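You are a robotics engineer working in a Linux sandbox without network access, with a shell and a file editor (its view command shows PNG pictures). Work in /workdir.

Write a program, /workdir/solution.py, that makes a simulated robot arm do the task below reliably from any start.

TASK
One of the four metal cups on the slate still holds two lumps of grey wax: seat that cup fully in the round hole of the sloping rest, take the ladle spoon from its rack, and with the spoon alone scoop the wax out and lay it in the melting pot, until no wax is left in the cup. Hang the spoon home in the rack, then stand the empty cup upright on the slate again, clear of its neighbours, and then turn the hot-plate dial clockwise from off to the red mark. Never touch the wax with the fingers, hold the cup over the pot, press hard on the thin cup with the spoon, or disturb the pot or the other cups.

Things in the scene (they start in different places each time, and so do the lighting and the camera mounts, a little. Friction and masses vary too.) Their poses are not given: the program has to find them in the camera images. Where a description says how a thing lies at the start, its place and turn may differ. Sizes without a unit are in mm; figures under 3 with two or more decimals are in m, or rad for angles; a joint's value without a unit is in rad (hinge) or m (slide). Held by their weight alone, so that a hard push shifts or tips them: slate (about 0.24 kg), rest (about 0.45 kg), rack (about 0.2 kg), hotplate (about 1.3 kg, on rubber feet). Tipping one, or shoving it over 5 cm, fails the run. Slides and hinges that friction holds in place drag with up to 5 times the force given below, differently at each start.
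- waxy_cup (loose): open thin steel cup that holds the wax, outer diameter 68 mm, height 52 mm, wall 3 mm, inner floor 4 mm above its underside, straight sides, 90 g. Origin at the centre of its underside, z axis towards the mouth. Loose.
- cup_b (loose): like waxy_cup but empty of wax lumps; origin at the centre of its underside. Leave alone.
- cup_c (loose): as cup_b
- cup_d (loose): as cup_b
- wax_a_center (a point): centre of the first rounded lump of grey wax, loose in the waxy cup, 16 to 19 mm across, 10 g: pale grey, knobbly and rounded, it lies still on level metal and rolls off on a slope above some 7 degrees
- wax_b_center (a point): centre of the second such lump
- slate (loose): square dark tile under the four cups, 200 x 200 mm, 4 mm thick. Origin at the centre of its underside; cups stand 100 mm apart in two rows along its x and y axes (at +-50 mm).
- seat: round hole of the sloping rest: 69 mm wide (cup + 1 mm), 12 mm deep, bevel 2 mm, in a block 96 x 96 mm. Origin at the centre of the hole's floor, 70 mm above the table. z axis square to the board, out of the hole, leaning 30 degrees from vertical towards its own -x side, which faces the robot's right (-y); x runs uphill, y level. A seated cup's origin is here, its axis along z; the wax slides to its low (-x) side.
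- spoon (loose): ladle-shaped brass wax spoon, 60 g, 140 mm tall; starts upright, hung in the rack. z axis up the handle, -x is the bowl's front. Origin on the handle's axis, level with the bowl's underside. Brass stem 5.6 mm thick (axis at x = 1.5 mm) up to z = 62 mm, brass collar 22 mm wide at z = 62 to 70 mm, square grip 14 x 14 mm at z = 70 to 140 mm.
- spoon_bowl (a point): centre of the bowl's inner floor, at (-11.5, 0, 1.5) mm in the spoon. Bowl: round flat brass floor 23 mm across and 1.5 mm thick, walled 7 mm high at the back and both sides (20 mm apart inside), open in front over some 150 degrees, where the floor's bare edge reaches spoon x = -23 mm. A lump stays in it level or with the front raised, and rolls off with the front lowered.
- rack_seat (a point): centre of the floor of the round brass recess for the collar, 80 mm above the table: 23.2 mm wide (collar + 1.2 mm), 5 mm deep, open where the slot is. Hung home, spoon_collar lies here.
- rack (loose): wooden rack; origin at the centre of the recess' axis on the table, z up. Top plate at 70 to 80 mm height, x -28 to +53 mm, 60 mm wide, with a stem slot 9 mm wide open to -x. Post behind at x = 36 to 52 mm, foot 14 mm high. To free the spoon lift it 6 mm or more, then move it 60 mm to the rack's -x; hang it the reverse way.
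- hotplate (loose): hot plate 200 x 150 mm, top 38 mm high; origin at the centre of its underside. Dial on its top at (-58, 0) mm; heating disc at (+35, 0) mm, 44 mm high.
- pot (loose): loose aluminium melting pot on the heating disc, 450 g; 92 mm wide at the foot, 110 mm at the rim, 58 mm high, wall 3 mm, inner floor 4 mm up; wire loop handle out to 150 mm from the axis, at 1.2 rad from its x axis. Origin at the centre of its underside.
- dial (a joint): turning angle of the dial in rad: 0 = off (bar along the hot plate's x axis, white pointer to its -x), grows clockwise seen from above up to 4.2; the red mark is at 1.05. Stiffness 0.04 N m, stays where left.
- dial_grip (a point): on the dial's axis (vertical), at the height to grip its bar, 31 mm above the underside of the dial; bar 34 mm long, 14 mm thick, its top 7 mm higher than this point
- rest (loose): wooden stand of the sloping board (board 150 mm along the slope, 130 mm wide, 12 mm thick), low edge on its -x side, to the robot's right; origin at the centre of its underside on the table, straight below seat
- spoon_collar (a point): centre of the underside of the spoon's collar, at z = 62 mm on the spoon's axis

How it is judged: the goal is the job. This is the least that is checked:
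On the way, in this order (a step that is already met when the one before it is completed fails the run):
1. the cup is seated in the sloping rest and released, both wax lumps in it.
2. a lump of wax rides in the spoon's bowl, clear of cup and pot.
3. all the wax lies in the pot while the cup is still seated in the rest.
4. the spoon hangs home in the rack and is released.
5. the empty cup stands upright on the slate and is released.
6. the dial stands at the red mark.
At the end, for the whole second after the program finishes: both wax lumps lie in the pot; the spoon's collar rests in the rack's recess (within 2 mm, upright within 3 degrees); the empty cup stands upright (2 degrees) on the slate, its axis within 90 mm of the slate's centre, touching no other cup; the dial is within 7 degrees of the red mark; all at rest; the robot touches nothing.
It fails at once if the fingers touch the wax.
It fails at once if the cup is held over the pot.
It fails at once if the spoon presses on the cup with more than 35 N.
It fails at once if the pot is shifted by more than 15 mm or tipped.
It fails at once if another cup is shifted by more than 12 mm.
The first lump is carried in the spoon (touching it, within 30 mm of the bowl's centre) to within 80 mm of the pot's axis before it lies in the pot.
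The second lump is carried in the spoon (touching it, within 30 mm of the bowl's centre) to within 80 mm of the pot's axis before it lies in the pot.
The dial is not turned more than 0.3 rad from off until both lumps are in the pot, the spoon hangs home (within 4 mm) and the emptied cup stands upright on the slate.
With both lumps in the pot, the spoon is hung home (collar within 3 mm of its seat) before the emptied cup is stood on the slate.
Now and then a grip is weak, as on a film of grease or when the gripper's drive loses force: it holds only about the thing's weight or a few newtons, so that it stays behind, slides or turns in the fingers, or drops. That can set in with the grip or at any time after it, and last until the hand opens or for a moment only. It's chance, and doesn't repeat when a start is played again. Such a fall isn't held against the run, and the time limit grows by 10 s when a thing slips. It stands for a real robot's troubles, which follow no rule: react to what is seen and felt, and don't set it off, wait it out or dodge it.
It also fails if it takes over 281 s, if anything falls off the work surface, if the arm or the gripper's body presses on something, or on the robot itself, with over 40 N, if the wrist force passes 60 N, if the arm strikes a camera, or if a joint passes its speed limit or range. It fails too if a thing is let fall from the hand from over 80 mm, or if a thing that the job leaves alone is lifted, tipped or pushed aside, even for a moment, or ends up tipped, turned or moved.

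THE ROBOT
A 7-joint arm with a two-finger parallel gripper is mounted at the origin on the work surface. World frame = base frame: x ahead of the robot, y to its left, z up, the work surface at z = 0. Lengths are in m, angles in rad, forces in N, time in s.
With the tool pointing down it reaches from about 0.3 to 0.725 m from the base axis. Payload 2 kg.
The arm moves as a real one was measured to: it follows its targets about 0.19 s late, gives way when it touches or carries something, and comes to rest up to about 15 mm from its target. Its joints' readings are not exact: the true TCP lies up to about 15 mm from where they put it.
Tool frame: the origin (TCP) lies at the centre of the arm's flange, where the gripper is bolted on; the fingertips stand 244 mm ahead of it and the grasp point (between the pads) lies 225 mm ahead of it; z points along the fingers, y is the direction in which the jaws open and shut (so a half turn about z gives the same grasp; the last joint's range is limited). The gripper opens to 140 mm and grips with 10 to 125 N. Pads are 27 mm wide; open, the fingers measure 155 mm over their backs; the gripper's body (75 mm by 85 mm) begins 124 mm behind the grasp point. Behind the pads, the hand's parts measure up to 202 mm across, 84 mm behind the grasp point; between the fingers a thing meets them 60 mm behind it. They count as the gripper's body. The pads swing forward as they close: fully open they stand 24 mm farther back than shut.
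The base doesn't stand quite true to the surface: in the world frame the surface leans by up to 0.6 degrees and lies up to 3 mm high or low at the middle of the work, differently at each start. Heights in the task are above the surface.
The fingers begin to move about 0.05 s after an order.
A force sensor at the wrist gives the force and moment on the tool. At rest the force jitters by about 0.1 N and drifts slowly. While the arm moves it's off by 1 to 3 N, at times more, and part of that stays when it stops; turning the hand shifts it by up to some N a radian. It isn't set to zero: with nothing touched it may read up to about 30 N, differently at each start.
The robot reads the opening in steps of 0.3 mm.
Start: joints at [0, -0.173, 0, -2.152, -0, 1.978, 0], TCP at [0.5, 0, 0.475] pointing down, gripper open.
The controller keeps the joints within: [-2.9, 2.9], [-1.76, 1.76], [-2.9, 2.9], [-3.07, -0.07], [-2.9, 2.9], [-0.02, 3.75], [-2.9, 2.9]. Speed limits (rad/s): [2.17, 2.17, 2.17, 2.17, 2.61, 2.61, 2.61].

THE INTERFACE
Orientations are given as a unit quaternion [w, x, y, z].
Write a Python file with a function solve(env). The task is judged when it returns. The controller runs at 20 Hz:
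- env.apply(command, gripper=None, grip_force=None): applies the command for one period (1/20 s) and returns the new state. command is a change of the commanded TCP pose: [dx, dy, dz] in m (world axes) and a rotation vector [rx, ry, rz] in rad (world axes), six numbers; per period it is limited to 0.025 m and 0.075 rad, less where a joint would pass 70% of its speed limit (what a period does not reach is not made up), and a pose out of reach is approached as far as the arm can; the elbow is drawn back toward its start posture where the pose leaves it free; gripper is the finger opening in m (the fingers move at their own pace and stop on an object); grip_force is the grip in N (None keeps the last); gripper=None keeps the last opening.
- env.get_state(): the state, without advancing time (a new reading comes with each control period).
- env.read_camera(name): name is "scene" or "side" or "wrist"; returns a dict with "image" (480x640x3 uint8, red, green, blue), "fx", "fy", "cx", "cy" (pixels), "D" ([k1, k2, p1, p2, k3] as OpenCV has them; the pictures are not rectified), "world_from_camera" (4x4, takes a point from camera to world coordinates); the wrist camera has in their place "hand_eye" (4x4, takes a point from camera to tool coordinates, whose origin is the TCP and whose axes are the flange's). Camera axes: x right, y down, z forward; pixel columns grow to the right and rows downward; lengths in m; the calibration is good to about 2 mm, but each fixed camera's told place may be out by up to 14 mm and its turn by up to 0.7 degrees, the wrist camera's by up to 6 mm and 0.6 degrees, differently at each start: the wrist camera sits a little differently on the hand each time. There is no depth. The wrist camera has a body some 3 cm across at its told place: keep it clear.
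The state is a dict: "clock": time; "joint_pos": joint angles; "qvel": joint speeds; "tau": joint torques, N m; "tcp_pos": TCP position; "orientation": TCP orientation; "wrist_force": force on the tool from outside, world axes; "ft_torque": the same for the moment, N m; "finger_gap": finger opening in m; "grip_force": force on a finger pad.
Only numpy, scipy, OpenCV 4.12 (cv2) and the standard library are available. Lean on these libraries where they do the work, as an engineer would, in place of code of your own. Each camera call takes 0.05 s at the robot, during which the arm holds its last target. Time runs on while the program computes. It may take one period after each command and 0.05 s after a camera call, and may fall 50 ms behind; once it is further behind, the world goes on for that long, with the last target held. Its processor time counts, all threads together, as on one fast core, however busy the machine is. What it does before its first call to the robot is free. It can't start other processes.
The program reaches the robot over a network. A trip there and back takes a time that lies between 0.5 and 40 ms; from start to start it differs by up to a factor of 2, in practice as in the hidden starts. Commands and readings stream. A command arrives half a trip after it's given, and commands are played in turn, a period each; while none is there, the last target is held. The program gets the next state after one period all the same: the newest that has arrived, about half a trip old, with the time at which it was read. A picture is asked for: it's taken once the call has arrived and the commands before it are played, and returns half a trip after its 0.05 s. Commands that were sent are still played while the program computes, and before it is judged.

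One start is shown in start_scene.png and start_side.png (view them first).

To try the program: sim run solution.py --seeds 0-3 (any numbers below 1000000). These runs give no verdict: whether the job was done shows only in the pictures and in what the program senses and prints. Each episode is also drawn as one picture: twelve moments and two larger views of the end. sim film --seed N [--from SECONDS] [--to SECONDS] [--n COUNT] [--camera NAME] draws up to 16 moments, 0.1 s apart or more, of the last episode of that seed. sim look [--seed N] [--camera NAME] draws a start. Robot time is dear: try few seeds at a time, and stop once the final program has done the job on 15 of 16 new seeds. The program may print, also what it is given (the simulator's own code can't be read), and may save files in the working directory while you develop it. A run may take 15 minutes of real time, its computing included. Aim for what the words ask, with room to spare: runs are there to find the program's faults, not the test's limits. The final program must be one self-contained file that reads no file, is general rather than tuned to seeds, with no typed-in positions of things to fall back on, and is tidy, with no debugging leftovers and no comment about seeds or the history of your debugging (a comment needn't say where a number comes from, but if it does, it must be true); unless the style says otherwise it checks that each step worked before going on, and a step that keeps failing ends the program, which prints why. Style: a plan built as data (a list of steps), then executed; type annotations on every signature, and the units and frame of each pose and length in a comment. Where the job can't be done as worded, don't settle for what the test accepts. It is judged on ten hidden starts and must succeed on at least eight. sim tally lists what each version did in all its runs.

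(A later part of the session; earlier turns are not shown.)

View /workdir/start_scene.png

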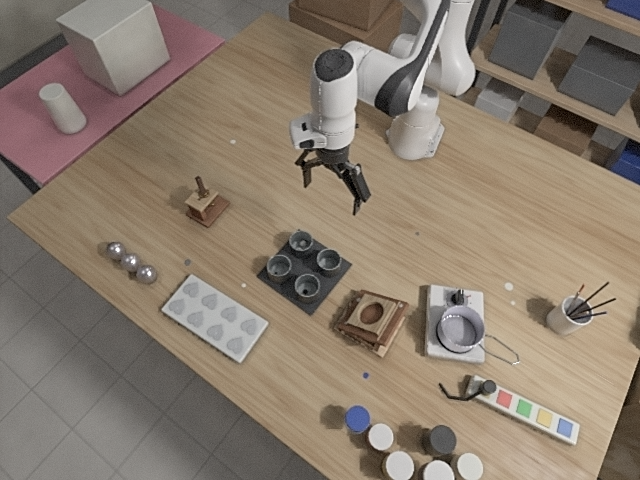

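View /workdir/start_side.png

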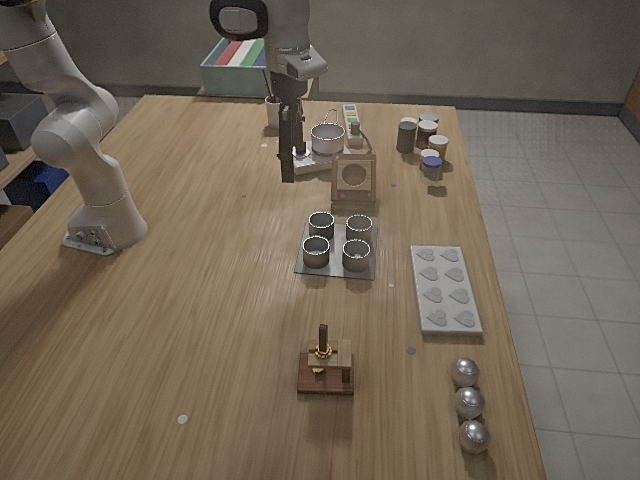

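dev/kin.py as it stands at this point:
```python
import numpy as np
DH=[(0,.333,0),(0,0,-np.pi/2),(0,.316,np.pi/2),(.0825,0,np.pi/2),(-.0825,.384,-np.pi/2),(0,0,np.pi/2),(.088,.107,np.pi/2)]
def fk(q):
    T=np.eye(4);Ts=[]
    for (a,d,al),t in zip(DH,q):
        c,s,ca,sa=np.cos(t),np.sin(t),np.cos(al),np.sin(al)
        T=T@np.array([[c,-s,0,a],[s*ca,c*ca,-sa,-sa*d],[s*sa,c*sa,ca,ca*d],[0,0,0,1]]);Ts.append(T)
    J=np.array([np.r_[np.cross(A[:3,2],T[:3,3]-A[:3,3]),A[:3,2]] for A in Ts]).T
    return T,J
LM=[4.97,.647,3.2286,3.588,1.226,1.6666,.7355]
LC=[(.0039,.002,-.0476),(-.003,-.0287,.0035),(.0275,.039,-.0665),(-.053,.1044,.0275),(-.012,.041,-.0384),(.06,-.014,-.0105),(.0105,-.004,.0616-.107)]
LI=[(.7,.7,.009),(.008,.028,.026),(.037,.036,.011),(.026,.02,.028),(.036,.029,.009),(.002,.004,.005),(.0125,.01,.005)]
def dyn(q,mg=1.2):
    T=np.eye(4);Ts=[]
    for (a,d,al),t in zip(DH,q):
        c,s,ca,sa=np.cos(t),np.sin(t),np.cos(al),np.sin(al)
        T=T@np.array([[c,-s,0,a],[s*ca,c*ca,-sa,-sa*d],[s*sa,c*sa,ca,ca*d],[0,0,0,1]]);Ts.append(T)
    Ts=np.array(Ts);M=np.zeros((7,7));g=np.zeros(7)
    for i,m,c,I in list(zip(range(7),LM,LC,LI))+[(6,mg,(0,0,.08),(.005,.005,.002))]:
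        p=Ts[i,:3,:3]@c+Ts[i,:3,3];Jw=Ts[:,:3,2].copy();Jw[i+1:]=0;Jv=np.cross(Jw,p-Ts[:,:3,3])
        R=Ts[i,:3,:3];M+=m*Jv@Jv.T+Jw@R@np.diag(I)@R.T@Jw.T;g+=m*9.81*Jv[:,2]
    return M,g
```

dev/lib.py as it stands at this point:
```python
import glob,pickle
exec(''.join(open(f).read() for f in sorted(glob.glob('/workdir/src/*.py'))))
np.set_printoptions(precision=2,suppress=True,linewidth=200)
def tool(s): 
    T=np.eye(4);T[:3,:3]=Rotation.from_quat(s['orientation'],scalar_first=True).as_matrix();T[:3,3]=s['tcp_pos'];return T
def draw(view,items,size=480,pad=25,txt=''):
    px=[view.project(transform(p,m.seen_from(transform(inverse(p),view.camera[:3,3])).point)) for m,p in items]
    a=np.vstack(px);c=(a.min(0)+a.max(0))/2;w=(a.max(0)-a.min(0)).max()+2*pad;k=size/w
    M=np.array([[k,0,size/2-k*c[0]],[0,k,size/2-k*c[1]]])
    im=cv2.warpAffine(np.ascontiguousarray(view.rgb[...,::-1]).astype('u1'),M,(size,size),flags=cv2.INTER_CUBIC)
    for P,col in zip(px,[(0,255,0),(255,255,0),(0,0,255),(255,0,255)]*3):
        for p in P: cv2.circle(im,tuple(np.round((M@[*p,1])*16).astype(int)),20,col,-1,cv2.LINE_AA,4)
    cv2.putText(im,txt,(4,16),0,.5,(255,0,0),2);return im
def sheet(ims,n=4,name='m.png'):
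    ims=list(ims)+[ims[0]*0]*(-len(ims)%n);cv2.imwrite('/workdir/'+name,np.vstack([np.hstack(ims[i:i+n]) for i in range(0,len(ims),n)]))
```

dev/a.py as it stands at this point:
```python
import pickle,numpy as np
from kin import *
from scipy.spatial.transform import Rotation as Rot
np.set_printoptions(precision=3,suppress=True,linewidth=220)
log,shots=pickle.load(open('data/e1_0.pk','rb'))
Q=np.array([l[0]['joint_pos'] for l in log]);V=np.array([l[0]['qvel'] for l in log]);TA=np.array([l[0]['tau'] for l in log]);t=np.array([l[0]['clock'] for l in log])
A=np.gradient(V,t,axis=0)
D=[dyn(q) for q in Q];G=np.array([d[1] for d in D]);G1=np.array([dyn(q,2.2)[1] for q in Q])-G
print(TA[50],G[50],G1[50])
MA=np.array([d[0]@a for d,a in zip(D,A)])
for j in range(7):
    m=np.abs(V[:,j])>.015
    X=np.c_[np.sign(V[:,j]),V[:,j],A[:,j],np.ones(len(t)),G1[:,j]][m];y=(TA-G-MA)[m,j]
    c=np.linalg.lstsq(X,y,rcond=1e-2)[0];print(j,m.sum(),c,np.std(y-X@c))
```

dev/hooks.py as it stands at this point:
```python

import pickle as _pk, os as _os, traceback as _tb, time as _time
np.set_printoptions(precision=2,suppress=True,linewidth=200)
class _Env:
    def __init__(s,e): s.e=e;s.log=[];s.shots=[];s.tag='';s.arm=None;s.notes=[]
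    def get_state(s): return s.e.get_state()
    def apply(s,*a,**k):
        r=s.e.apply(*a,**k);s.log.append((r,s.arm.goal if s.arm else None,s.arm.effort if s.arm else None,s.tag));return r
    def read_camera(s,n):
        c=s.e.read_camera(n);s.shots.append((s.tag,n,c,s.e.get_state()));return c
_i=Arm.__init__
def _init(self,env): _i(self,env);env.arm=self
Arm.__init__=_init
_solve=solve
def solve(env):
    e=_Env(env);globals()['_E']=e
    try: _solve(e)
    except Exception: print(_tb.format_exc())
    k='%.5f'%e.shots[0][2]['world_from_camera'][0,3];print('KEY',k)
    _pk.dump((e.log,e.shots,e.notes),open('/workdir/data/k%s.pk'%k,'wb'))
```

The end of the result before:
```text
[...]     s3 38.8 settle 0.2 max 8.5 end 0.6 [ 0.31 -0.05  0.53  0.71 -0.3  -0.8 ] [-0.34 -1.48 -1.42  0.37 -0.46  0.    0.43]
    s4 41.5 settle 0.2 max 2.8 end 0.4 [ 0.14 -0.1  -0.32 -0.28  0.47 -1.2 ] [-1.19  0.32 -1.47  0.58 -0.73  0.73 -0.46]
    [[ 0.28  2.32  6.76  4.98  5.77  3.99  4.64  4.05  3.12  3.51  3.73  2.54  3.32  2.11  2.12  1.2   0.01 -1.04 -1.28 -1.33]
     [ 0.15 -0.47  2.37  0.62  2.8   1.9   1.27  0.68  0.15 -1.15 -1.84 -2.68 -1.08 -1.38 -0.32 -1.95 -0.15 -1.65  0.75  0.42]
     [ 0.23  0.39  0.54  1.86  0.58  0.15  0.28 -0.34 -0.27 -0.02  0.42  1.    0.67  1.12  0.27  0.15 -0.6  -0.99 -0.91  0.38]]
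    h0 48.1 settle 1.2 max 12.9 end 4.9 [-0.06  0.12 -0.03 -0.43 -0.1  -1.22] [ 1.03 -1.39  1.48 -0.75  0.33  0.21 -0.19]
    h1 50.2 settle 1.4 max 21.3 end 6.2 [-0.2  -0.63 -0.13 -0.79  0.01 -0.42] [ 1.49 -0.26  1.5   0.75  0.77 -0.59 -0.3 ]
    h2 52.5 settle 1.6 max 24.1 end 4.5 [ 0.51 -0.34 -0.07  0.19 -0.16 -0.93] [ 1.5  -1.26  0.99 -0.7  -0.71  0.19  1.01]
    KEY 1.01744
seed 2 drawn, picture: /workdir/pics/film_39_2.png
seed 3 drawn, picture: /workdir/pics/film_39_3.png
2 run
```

```bash
cd /workdir; sed -i 's/s.arm.effort if s.arm else None,s.tag)/s.arm.effort if s.arm else None,s.tag,s.arm.command)/' dev/hooks.py; cat > dev/a.py <<'E'
import pickle,numpy as np
from kin import *
from scipy.optimize import least_squares
from scipy.spatial.transform import Rotation as Rot
np.set_printoptions(precision=3,suppress=True,linewidth=220)
log,shots=pickle.load(open('data/e1_0.pk','rb'))
def ik(q,p,R):
    for k in range(4):
        T,J=fk(q);q=q+np.linalg.pinv(J)@np.r_[p-T[:3,3],Rot.from_matrix(R@T[:3,:3].T).as_rotvec()]
    return q
D=[]
for i in range(125,470):
    s=log[i][0];q=s['joint_pos'];T,J=fk(q)
    if s['clock']-log[i-4][0]['clock']>.21: continue
    qs=[ik(q,log[i-k][1],Rot.from_quat(log[i-k][2]).as_matrix())-q for k in (0,3)]
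    g=dyn(q)[1];D.append((qs[0],(qs[0]-qs[1])/.15,s['qvel'],J,s['tau']-g,dyn(q,2.2)[1]-g,np.linalg.svd(J)[2][-1],g))
e,vd,v,J,y,g1,N,g=map(np.array,zip(*D))
x0=np.r_[40,30,50,25,35,25,10,750,15,4,6,5,5,3,2,1,37,2,.06,-.2,0,np.zeros(7)]
def res(x):
    K=np.diag(x[:7])+np.einsum('nij,i,nik->njk',J,np.repeat(x[7:9],3),J);B=np.diag(x[9:16])+np.einsum('nij,i,nik->njk',J,np.repeat(x[16:18],3),J)
    r=y-x[19]*g1-x[20]*g-x[21:]-np.einsum('njk,nk->nj',K,e-x[18]*vd)+np.einsum('njk,nk->nj',B,v)
    n=np.einsum('njk,nk->nj',K,N);n/=np.linalg.norm(n,axis=1)[:,None]
    return np.r_[(r-n*(n*r).sum(1)[:,None]).ravel(),.1*(x[:18]/x0[:18]-1),.1*x[21:]]
r=least_squares(res,x0,x_scale=np.abs(x0)+.1);x=r.x;print(x[:9],x[9:18],x[18:],r.fun.std(),sep='\n')
E
python3 dev/a.py
cat > dev/a2.py <<'E'
from lib import *
log,shots,it=pickle.load(open('data/r2.pk','rb'))
for l in [l for l in log if l[3] in('s1','rot')][::2]:
    s=l[0];J=jacobian(s['joint_pos']);print(l[3],round(s['clock'],2),np.round(np.linalg.pinv(J)@difference(tool_at(l[1]),tool(s))*1e3,1),np.round(s['qvel']*1e3),l[2],s['wrist_force'])
print(s['joint_pos'])
E
python3 dev/a2.py
```

```text
[ 29.204  27.671  41.509  25.784  35.539  24.78    9.713 405.563  14.807]
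[ 4.316  6.741  2.653  5.258  4.35   1.724  1.06  31.957  1.787]
[ 0.11  -0.657  0.052 -0.054 -0.485  0.286  0.789 -0.053  0.211 -0.051]
0.03831482208447748
s1 29.49 [ 0.1 -1.  -0.6 -0.2 -1.9  0.4 -0.5] [-21.   1.  23.  -1.  -1.   1.  -0.] [ 0.36 -1.5  -1.28 -0.82 -0.31 -0.25  0.5 ] [ -0.63  -4.62 -19.63]
s1 29.59 [ 0.5 -0.  -0.5 -2.1 -1.9  3.2 -1.5] [-6.  1.  2. -3. -6. -1.  0.] [ 0.39 -1.49 -1.33 -0.95 -0.45 -0.1   0.4 ] [ -0.89  -4.73 -19.25]
s1 29.69 [ 0.2  1.8  0.6 -3.9  1.3  4.7 -3.7] [ -0.  -0.   4. -43. -22.  83.   0.] [ 0.43 -1.37 -1.3  -1.1  -0.41  0.05  0.25] [ -0.96  -4.46 -19.28]
s1 29.79 [-0.7  4.5  1.2 -2.2  2.2  1.2 -6.6] [-14.  -1.  40. -86.   1. 119.  -2.] [ 0.38 -1.22 -1.18 -1.25 -0.26  0.14  0.1 ] [ -1.08  -4.99 -19.92]
s1 29.89 [-1.7  8.   1.1  2.   2.1 -2.1 -7.7] [ -23.   -2.   50. -109.   -2.  119.  -38.] [ 0.25 -1.07 -1.09 -1.16 -0.11  0.01 -0.05] [ -1.78  -5.03 -19.9 ]
s1 29.99 [-1.8 12.1  0.9  6.4  2.5 -2.2 -6.6] [ -23.    5.   38. -104.   -0.   83.  -61.] [ 0.1  -0.92 -1.03 -1.01  0.04 -0.14 -0.2 ] [ -1.06  -5.71 -19.9 ]
s1 30.09 [-1.  14.8  1.   7.9  3.4  1.7 -4.8] [-25.  38.  32. -55.  -1.  52. -62.] [ 0.01 -0.77 -0.96 -0.86  0.19 -0.07 -0.35] [ -1.01  -5.24 -20.66]
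s1 30.19 [-0.  13.9  1.1  3.5  4.4  7.3 -3.5] [-22.  79.  35. -10.   0.  84. -61.] [ 0.01 -0.62 -0.88 -0.71  0.34  0.08 -0.5 ] [ -1.44  -4.47 -20.05]
s1 30.29 [ 0.1 11.9  1.   0.6  4.2  5.4 -2. ] [-13.  72.  32. -67.  25. 168. -72.] [ 0.04 -0.47 -0.8  -0.82  0.49  0.23 -0.65] [ -0.17  -4.38 -20.08]
s1 30.39 [-0.3 10.5  0.4  2.2  2.5 -0.   0.4] [ -5.  74.  34. -87.  37. 164. -78.] [ 0.03 -0.32 -0.76 -0.73  0.64  0.21 -0.61] [ -0.95  -4.85 -20.14]
s1 30.49 [-0.5  8.9 -0.5  4.3  0.4 -3.7  2.8] [ -4.  75.  27. -68.  34. 119. -65.] [-0.01 -0.17 -0.81 -0.58  0.64  0.06 -0.46] [ -1.07  -4.98 -19.75]
s1 30.59 [-0.3  7.1 -0.8  4.1 -0.4 -2.7  3. ] [ -9.  73.  18. -37.   3.  69. -36.] [-0.04 -0.02 -0.89 -0.43  0.57 -0.09 -0.31] [ -0.42  -4.4  -20.46]
s1 30.69 [-0.1  5.1 -0.2  1.5  1.   0.8  1.3] [ -3.  70.   9. -11.   0.  52. -22.] [-0.04  0.13 -0.91 -0.32  0.63 -0.04 -0.21] [ -1.67  -4.54 -19.95]
s1 30.79 [ 0.1  3.   0.2 -1.3  1.5  2.8 -0.2] [-14.  65.  23. -15.  13.  77. -24.] [-0.04  0.28 -0.89 -0.44  0.78  0.11 -0.25] [ -1.    -4.66 -20.18]
s1 30.89 [ 0.1  1.  -0.2 -2.3 -0.2  0.6  0.1] [-14.  54.  31. -24.  27.  96. -35.] [-0.03  0.34 -0.89 -0.59  0.79  0.19 -0.27] [ -1.01  -4.91 -20.02]
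s1 30.99 [-0.2 -0.8 -0.7 -1.5 -1.7 -3.8  1.5] [ -1.  42.  16. -29.   1.  75. -24.] [-0.03  0.24 -0.96 -0.71  0.64  0.04 -0.15] [ -0.79  -5.11 -19.91]
s1 31.09 [-0.5 -2.2 -0.5 -0.1 -1.4 -4.9  1.2] [ -0.  17.   0. -24.  -4.  -2.   1.] [-0.08  0.09 -1.01 -0.7   0.52 -0.11 -0.02] [ -0.67  -4.99 -19.96]
s1 31.19 [-0.4 -2.3 -0.4  1.7 -1.4 -4.5  1.1] [-2. -2. -0. -3. -4. -4. -1.] [-0.13 -0.06 -1.03 -0.56  0.43 -0.26  0.05] [ -1.18  -4.71 -20.23]
s1 31.29 [-0.3 -2.3 -0.3  1.8 -1.5 -4.5  1.1] [-3.  0.  1. -1.  1. -0. -1.] [-0.15 -0.21 -1.05 -0.42  0.33 -0.41  0.14] [ -0.9   -4.75 -19.99]
s1 31.39 [-0.1 -2.3 -0.2  1.7 -1.5 -3.8  1.1] [ -4.  -1.   2.   0.  -1. -19.   2.] [-0.16 -0.36 -1.07 -0.29  0.21 -0.56  0.22] [ -0.66  -4.51 -19.85]
s1 31.49 [ 0.3 -2.3 -0.3  1.7 -1.5 -1.7  1.1] [ -4.   1.   4.  -2.   2. -22.   1.] [-0.14 -0.51 -1.09 -0.16  0.1  -0.67  0.3 ] [ -0.77  -4.61 -19.85]
s1 31.59 [ 0.5 -2.3 -0.4  1.7 -1.7 -0.5  1.2] [-4. -1.  2.  0.  1. -2. -2.] [-0.1  -0.66 -1.12 -0.02 -0.03 -0.65  0.39] [ -0.84  -4.47 -20.36]
s1 31.69 [ 0.5 -2.2 -0.4  1.7 -1.7 -0.4  1.2] [-1. -0. -0. -1. -3.  0.  2.] [-0.06 -0.81 -1.15  0.11 -0.16 -0.68  0.49] [ -0.82  -4.37 -20.03]
s1 31.79 [ 0.2 -2.1 -0.1  1.7 -0.6 -0.4  1.3] [ -0.  -0.   0.  -0. -14.   2.  -2.] [-0.03 -0.96 -1.17  0.24 -0.22 -0.71  0.58] [ -0.66  -4.61 -20.11]
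s1 31.89 [ 0.1 -1.9 -0.   1.7 -0.  -0.4  1.4] [-7. -1. 11. -0.  2. -1.  0.] [-0.03 -1.1  -1.16  0.37 -0.18 -0.74  0.69] [ -0.6   -4.18 -20.22]
s1 31.99 [ 0.2 -1.7 -0.3  1.6 -0.7 -0.1  1.2] [-16.  -2.  22.   1.  -0.  -0.   9.] [-0.02 -1.23 -1.19  0.49 -0.23 -0.75  0.79] [ -0.73  -4.32 -20.27]
s1 32.09 [ 0.4 -1.6 -0.3  1.4 -1.3  0.1  0.4] [-2.  2. -1. -0. -2. -2.  5.] [ 0.01 -1.34 -1.22  0.6  -0.34 -0.73  0.83] [ -1.04  -4.52 -20.16]
s1 32.19 [ 0.  -1.6  0.2  1.   0.4  0.2  0.4] [ -1.   1.  -2.   3. -31.  -1.   0.] [ 0.02 -1.47 -1.21  0.69 -0.36 -0.71  0.84] [ -0.53  -4.03 -20.34]
s1 32.29 [-0.3 -1.4  0.4  0.8  1.5  0.3  0.5] [-11.  -1.  14.   1.   1.  -1.   1.] [-0.01 -1.5  -1.16  0.74 -0.21 -0.69  0.88] [ -0.67  -4.43 -20.07]
s1 32.39 [ 0.  -1.2 -0.1  0.7  0.3  0.7  1. ] [-31.  -1.  38.  -2.   0.  -3.   7.] [-0.01 -1.5  -1.16  0.79 -0.18 -0.63  0.95] [ -1.    -3.98 -20.12]
s1 32.49 [ 0.4 -1.1 -0.2  0.6 -0.6  1.   0.6] [-4. -0.  0.  0. -2.  2. 19.] [ 0.02 -1.5  -1.2   0.84 -0.26 -0.54  1.02] [ -1.24  -4.5  -19.82]
s1 32.59 [ 0.3 -1.   0.1  0.6 -0.7  1.1 -1. ] [ 0.  0. -0. -1. -7. -0. 12.] [ 0.05 -1.5  -1.18  0.88 -0.31 -0.46  0.92] [ -1.33  -4.71 -19.74]
s1 32.69 [ 0.3 -1.   0.2  0.6 -0.5  1.1 -1.1] [-1.  2. -0.  0.  0.  0. -1.] [ 0.07 -1.5  -1.16  0.93 -0.34 -0.38  0.81] [ -1.14  -4.68 -19.93]
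s1 32.79 [ 0.2 -1.  -0.   0.6 -0.6  1.1 -1. ] [-1. -1.  4. -0.  2.  4. -1.] [ 0.09 -1.5  -1.15  0.97 -0.39 -0.29  0.73] [ -0.97  -4.59 -19.88]
s1 32.89 [ 0.  -1.  -0.1  0.6 -0.5  1.2 -1. ] [-1. -2.  0. -3. -7.  0.  1.] [ 0.09 -1.5  -1.16  1.02 -0.45 -0.23  0.65] [ -1.33  -4.59 -19.89]
s1 32.99 [-0.2 -1.   0.2  0.5  0.6  1.2 -0.9] [ -2.   3.  -0.  -1. -12.  -1.   1.] [ 0.07 -1.5  -1.15  1.07 -0.4  -0.13  0.58] [ -1.18  -4.67 -19.76]
s1 33.09 [-0.1 -1.   0.1  0.4  0.5  1.3 -0.7] [-15.   1.  17.  -0.  -2.  -0.   2.] [ 0.06 -1.5  -1.13  1.1  -0.34 -0.03  0.52] [ -1.27  -4.4  -19.82]
rot 42.47 [ 0.3  0.2 -0.2 -0.1 -0.6  0.5  0.6] [-0. -0. -0.  0.  3. -2. -0.] [-0.73  0.88 -1.24 -1.23  0.61  0.4   0.07] [ -1.08  -4.41 -19.77]
rot 42.57 [ 1.4 -0.3 -0.5  0.2 -2.6  0.7  2.6] [-1. -1.  0. -3.  0.  1.  0.] [-0.62  0.85 -1.27 -1.22  0.46  0.46  0.22] [ -1.21  -4.52 -19.73]
rot 42.67 [ 3.7 -1.1 -0.9  0.8 -6.4  1.1  6.4] [-1.  0.  1. -1.  1.  5.  2.] [-0.47  0.77 -1.34 -1.15  0.31  0.54  0.37] [ -1.11  -4.67 -19.68]
rot 42.77 [  6.4  -2.4  -1.    1.7 -11.3  -0.2  10. ] [  6.   1.   2.  -1. -34.  41.  43.] [-0.32  0.62 -1.43 -1.02  0.16  0.58  0.52] [ -1.17  -4.37 -19.85]
rot 42.87 [  7.6  -3.9  -0.3   2.8 -12.6  -3.   11.3] [ 27.  -1.   0.   2. -86.   9.  83.] [-0.17  0.47 -1.46 -0.87  0.01  0.43  0.67] [ -0.59  -5.24 -19.67]
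rot 42.97 [  7.8  -5.7  -0.1   4.  -12.4  -2.3  11.4] [  51.    0.   -0.   10. -106.    2.  103.] [-0.02  0.32 -1.45 -0.72 -0.14  0.29  0.82] [ -1.07  -5.33 -19.84]
rot 43.07 [  7.1  -7.3  -0.1   3.9 -11.4  -1.6  10.3] [  64.   -8.   -2.   29. -130.   -1.  135.] [ 0.13  0.17 -1.46 -0.57 -0.29  0.19  0.97] [ -1.31  -4.85 -19.79]
rot 43.17 [ 5.9 -7.7  0.   2.9 -9.7 -1.   7.8] [  70.  -23.   -0.   37. -152.   -0.  159.] [ 0.28  0.02 -1.46 -0.42 -0.44  0.14  1.12] [ -0.97  -4.93 -19.17]
rot 43.27 [ 4.9 -7.1  0.4  2.  -7.8 -0.6  5. ] [  72.  -29.    1.   38. -163.    1.  170.] [ 0.43 -0.13 -1.43 -0.3  -0.59  0.13  1.27] [ -0.54  -4.43 -19.86]
rot 43.37 [ 4.2 -6.   0.9  1.8 -6.3 -0.3  2.7] [  77.  -31.    1.   34. -175.   -1.  175.] [ 0.58 -0.28 -1.36 -0.2  -0.74  0.13  1.42] [ -0.47  -4.15 -20.2 ]
rot 43.47 [ 3.7 -5.   1.3  2.1 -5.  -0.4  0.9] [  90.  -27.  -11.   35. -180.   -1.  181.] [ 0.73 -0.43 -1.27 -0.06 -0.89  0.14  1.49] [ -0.21  -4.01 -19.21]
rot 43.57 [ 3.1 -4.3  1.7  2.7 -3.7 -1.  -0.7] [ 106.  -21.  -19.   42. -189.   -0.  184.] [ 0.88 -0.58 -1.13  0.09 -1.04  0.1   1.44] [ -1.04  -4.77 -19.34]
rot 43.67 [ 2.5 -4.   2.   3.1 -2.5 -2.1 -1.3] [ 112.  -16.  -19.   49. -195.    1.  178.] [ 1.03 -0.73 -0.99  0.24 -1.19 -0.03  1.33] [ -0.73  -4.42 -19.97]
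rot 43.77 [ 2.1 -3.8  1.9  3.2 -1.6 -3.7 -0.6] [ 116.   -9.  -18.   55. -199.   -2.  174.] [ 1.18 -0.88 -0.85  0.39 -1.31 -0.18  1.28] [ -0.8   -4.25 -19.27]
rot 43.87 [ 1.8 -3.8  1.8  3.  -0.6 -3.6  0.3] [ 125.   -9.  -28.   68. -209.  -44.  188.] [ 1.31 -1.03 -0.72  0.54 -1.37 -0.33  1.33] [ -0.73  -4.54 -19.69]
rot 43.97 [ 1.7 -3.5  1.8  2.2  0.5 -0.8  0.3] [ 127.   -9.  -32.   78. -211.  -63.  200.] [ 1.43 -1.18 -0.59  0.69 -1.32 -0.4   1.38] [ -0.22  -5.17 -20.46]
rot 44.07 [ 1.8 -3.1  1.9  1.5  0.8  2.  -0.2] [ 131.   -7.  -33.   81. -204.  -56.  207.] [ 1.5  -1.33 -0.44  0.78 -1.24 -0.25  1.38] [ -0.57  -4.64 -19.97]
rot 44.17 [ 1.8 -2.2  1.9  1.9  0.3 -0.2 -0.6] [ 138.   -5.  -35.   66. -203.   -0.  207.] [ 1.5  -1.48 -0.29  0.87 -1.2  -0.21  1.32] [ -0.06  -4.53 -20.69]
rot 44.27 [ 1.7 -1.1  1.8  3.7 -0.3 -4.5 -0.7] [ 138.    0.  -34.   73. -201.  -40.  196.] [ 1.5  -1.5  -0.15  1.02 -1.22 -0.36  1.25] [ -0.73  -4.11 -19.52]
rot 44.37 [ 2.1  0.1  1.3  4.4 -1.2 -1.   0.3] [ 140.   -2.  -36.   92. -203. -110.  192.] [ 1.5  -1.49 -0.05  1.17 -1.31 -0.43  1.27] [ -0.85  -3.91 -20.09]
rot 44.47 [ 2.5  1.8  1.2  4.1 -1.3  4.   0.8] [ 141.    0.  -41.   98. -215.  -98.  199.] [ 1.5  -1.36  0.03  1.32 -1.43 -0.28  1.35] [ -0.97  -4.23 -20.12]
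rot 44.57 [ 2.5  4.   1.6  4.4 -0.2  4.4  0.2] [ 151.   -1.  -47.   84. -221.   -8.  207.] [ 1.5  -1.21  0.14  1.47 -1.45 -0.13  1.38] [ -1.2   -4.24 -20.15]
rot 44.67 [ 1.8  6.1  2.2  6.5  1.3 -2.6 -1.2] [ 153.   15.  -47.   85. -207.  -15.  200.] [ 1.5  -1.06  0.29  1.5  -1.33 -0.21  1.27] [ -0.75  -4.07 -20.38]
rot 44.77 [ 1.6  6.5  1.9  6.4  0.9 -0.7 -1.4] [ 146.   39.  -37.  122. -179. -138.  174.] [ 1.5  -0.91  0.44  1.5  -1.23 -0.32  1.13] [ -0.51  -4.56 -19.64]
rot 44.87 [ 2.   5.6  1.1  4.6 -0.7  4.3 -0.2] [ 142.   47.  -39.  126. -179. -110.  163.] [ 1.5  -0.76  0.52  1.5  -1.29 -0.17  1.1 ] [ -1.34  -3.52 -19.67]
rot 44.97 [ 2.1  4.4  0.9  3.1 -1.   4.6  0.7] [ 141.   53.  -47.  121. -192.  -65.  165.] [ 1.5  -0.61  0.57  1.5  -1.39 -0.02  1.17] [ -1.42  -4.97 -20.3 ]
rot 45.07 [1.8 3.2 1.4 2.5 0.4 2.  0.3] [ 143.   52.  -50.  115. -192.  -60.  172.] [ 1.5  -0.46  0.68  1.5  -1.36  0.11  1.21] [ -0.91  -3.98 -20.23]
rot 45.17 [ 1.2  2.2  1.7  2.   1.6 -0.3 -0.8] [ 143.   53.  -47.  116. -172.  -67.  162.] [ 1.5  -0.32  0.82  1.5  -1.22  0.08  1.14] [ -0.8   -3.95 -19.92]
rot 45.27 [ 0.8  1.3  1.5  1.5  1.3 -1.6 -1.4] [ 137.   57.  -44.  117. -145.  -86.  142.] [ 1.5  -0.23  0.93  1.5  -1.09 -0.06  1.01] [ -1.62  -4.68 -19.9 ]
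rot 45.37 [ 0.7  0.4  0.9  0.2  0.3 -0.5 -1.1] [ 128.   53.  -42.  123. -134. -106.  121.] [ 1.5  -0.21  1.    1.49 -1.06 -0.13  0.89] [ -0.85  -3.86 -20.47]
rot 45.47 [ 0.8 -0.3  0.6 -1.4 -0.2  1.9 -0.3] [ 119.   51.  -44.  112. -134. -100.  111.] [ 1.5  -0.24  1.03  1.36 -1.09 -0.01  0.87] [ -1.21  -3.98 -20.59]
rot 45.57 [ 0.7 -0.7  0.7 -2.2  0.4  2.1  0.1] [ 116.   45.  -49.   95. -128.  -61.  108.] [ 1.5  -0.3   1.08  1.21 -1.06  0.14  0.88] [ -0.29  -4.82 -20.21]
rot 45.67 [ 0.3 -0.4  0.9 -1.2  1.4 -0.8 -0.4] [ 112.   37.  -45.   73. -114.  -37.  101.] [ 1.5  -0.35  1.15  1.08 -0.94  0.13  0.85] [ -0.47  -4.85 -20.31]
rot 45.77 [-0.1  0.4  0.8  0.7  1.6 -3.7 -1.1] [102.  32. -43.  65. -90. -52.  88.] [ 1.47 -0.34  1.22  1.12 -0.79 -0.02  0.74] [ -0.79  -4.3  -20.5 ]
rot 45.87 [-0.4  1.   0.4  1.7  1.1 -3.1 -1.4] [ 91.  33. -37.  73. -68. -82.  69.] [ 1.42 -0.26  1.25  1.27 -0.68 -0.17  0.61] [ -0.89  -4.23 -20.07]
rot 45.97 [-0.5  0.7 -0.   0.3  0.4  0.2 -0.8] [ 77.  39. -38.  88. -58. -91.  48.] [ 1.36 -0.2   1.24  1.32 -0.65 -0.17  0.52] [ -0.8   -4.28 -19.77]
rot 46.07 [-0.6 -0.6 -0.2 -2.8  0.4  3.6 -0.1] [ 69.  41. -40.  82. -52. -61.  38.] [ 1.31 -0.24  1.23  1.17 -0.61 -0.02  0.5 ] [ -0.98  -4.48 -19.99]
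rot 46.17 [-0.9 -2.  -0.1 -4.9  1.1  2.7 -0.1] [ 57.  30. -37.  45. -39.   2.  36.] [ 1.24 -0.39  1.22  1.02 -0.51  0.13  0.49] [ -0.53  -4.44 -19.64]
rot 46.27 [-1.3 -1.5  0.1 -3.2  1.9  0.3 -1. ] [ 47.  -2. -34.   2. -21.  -7.  28.] [ 1.12 -0.51  1.23  0.87 -0.36  0.14  0.4 ] [ -0.5   -4.45 -20.52]
rot 46.37 [-1.7 -0.7 -0.2 -1.7  1.8 -1.  -1.4] [ 23.   0. -16.   0.  -0.   0.   1.] [ 0.98 -0.56  1.23  0.76 -0.21  0.06  0.25] [ -0.51  -4.33 -20.35]
[ 0.11  0.43  0.06 -1.41 -0.03  1.84 -1.27]
```

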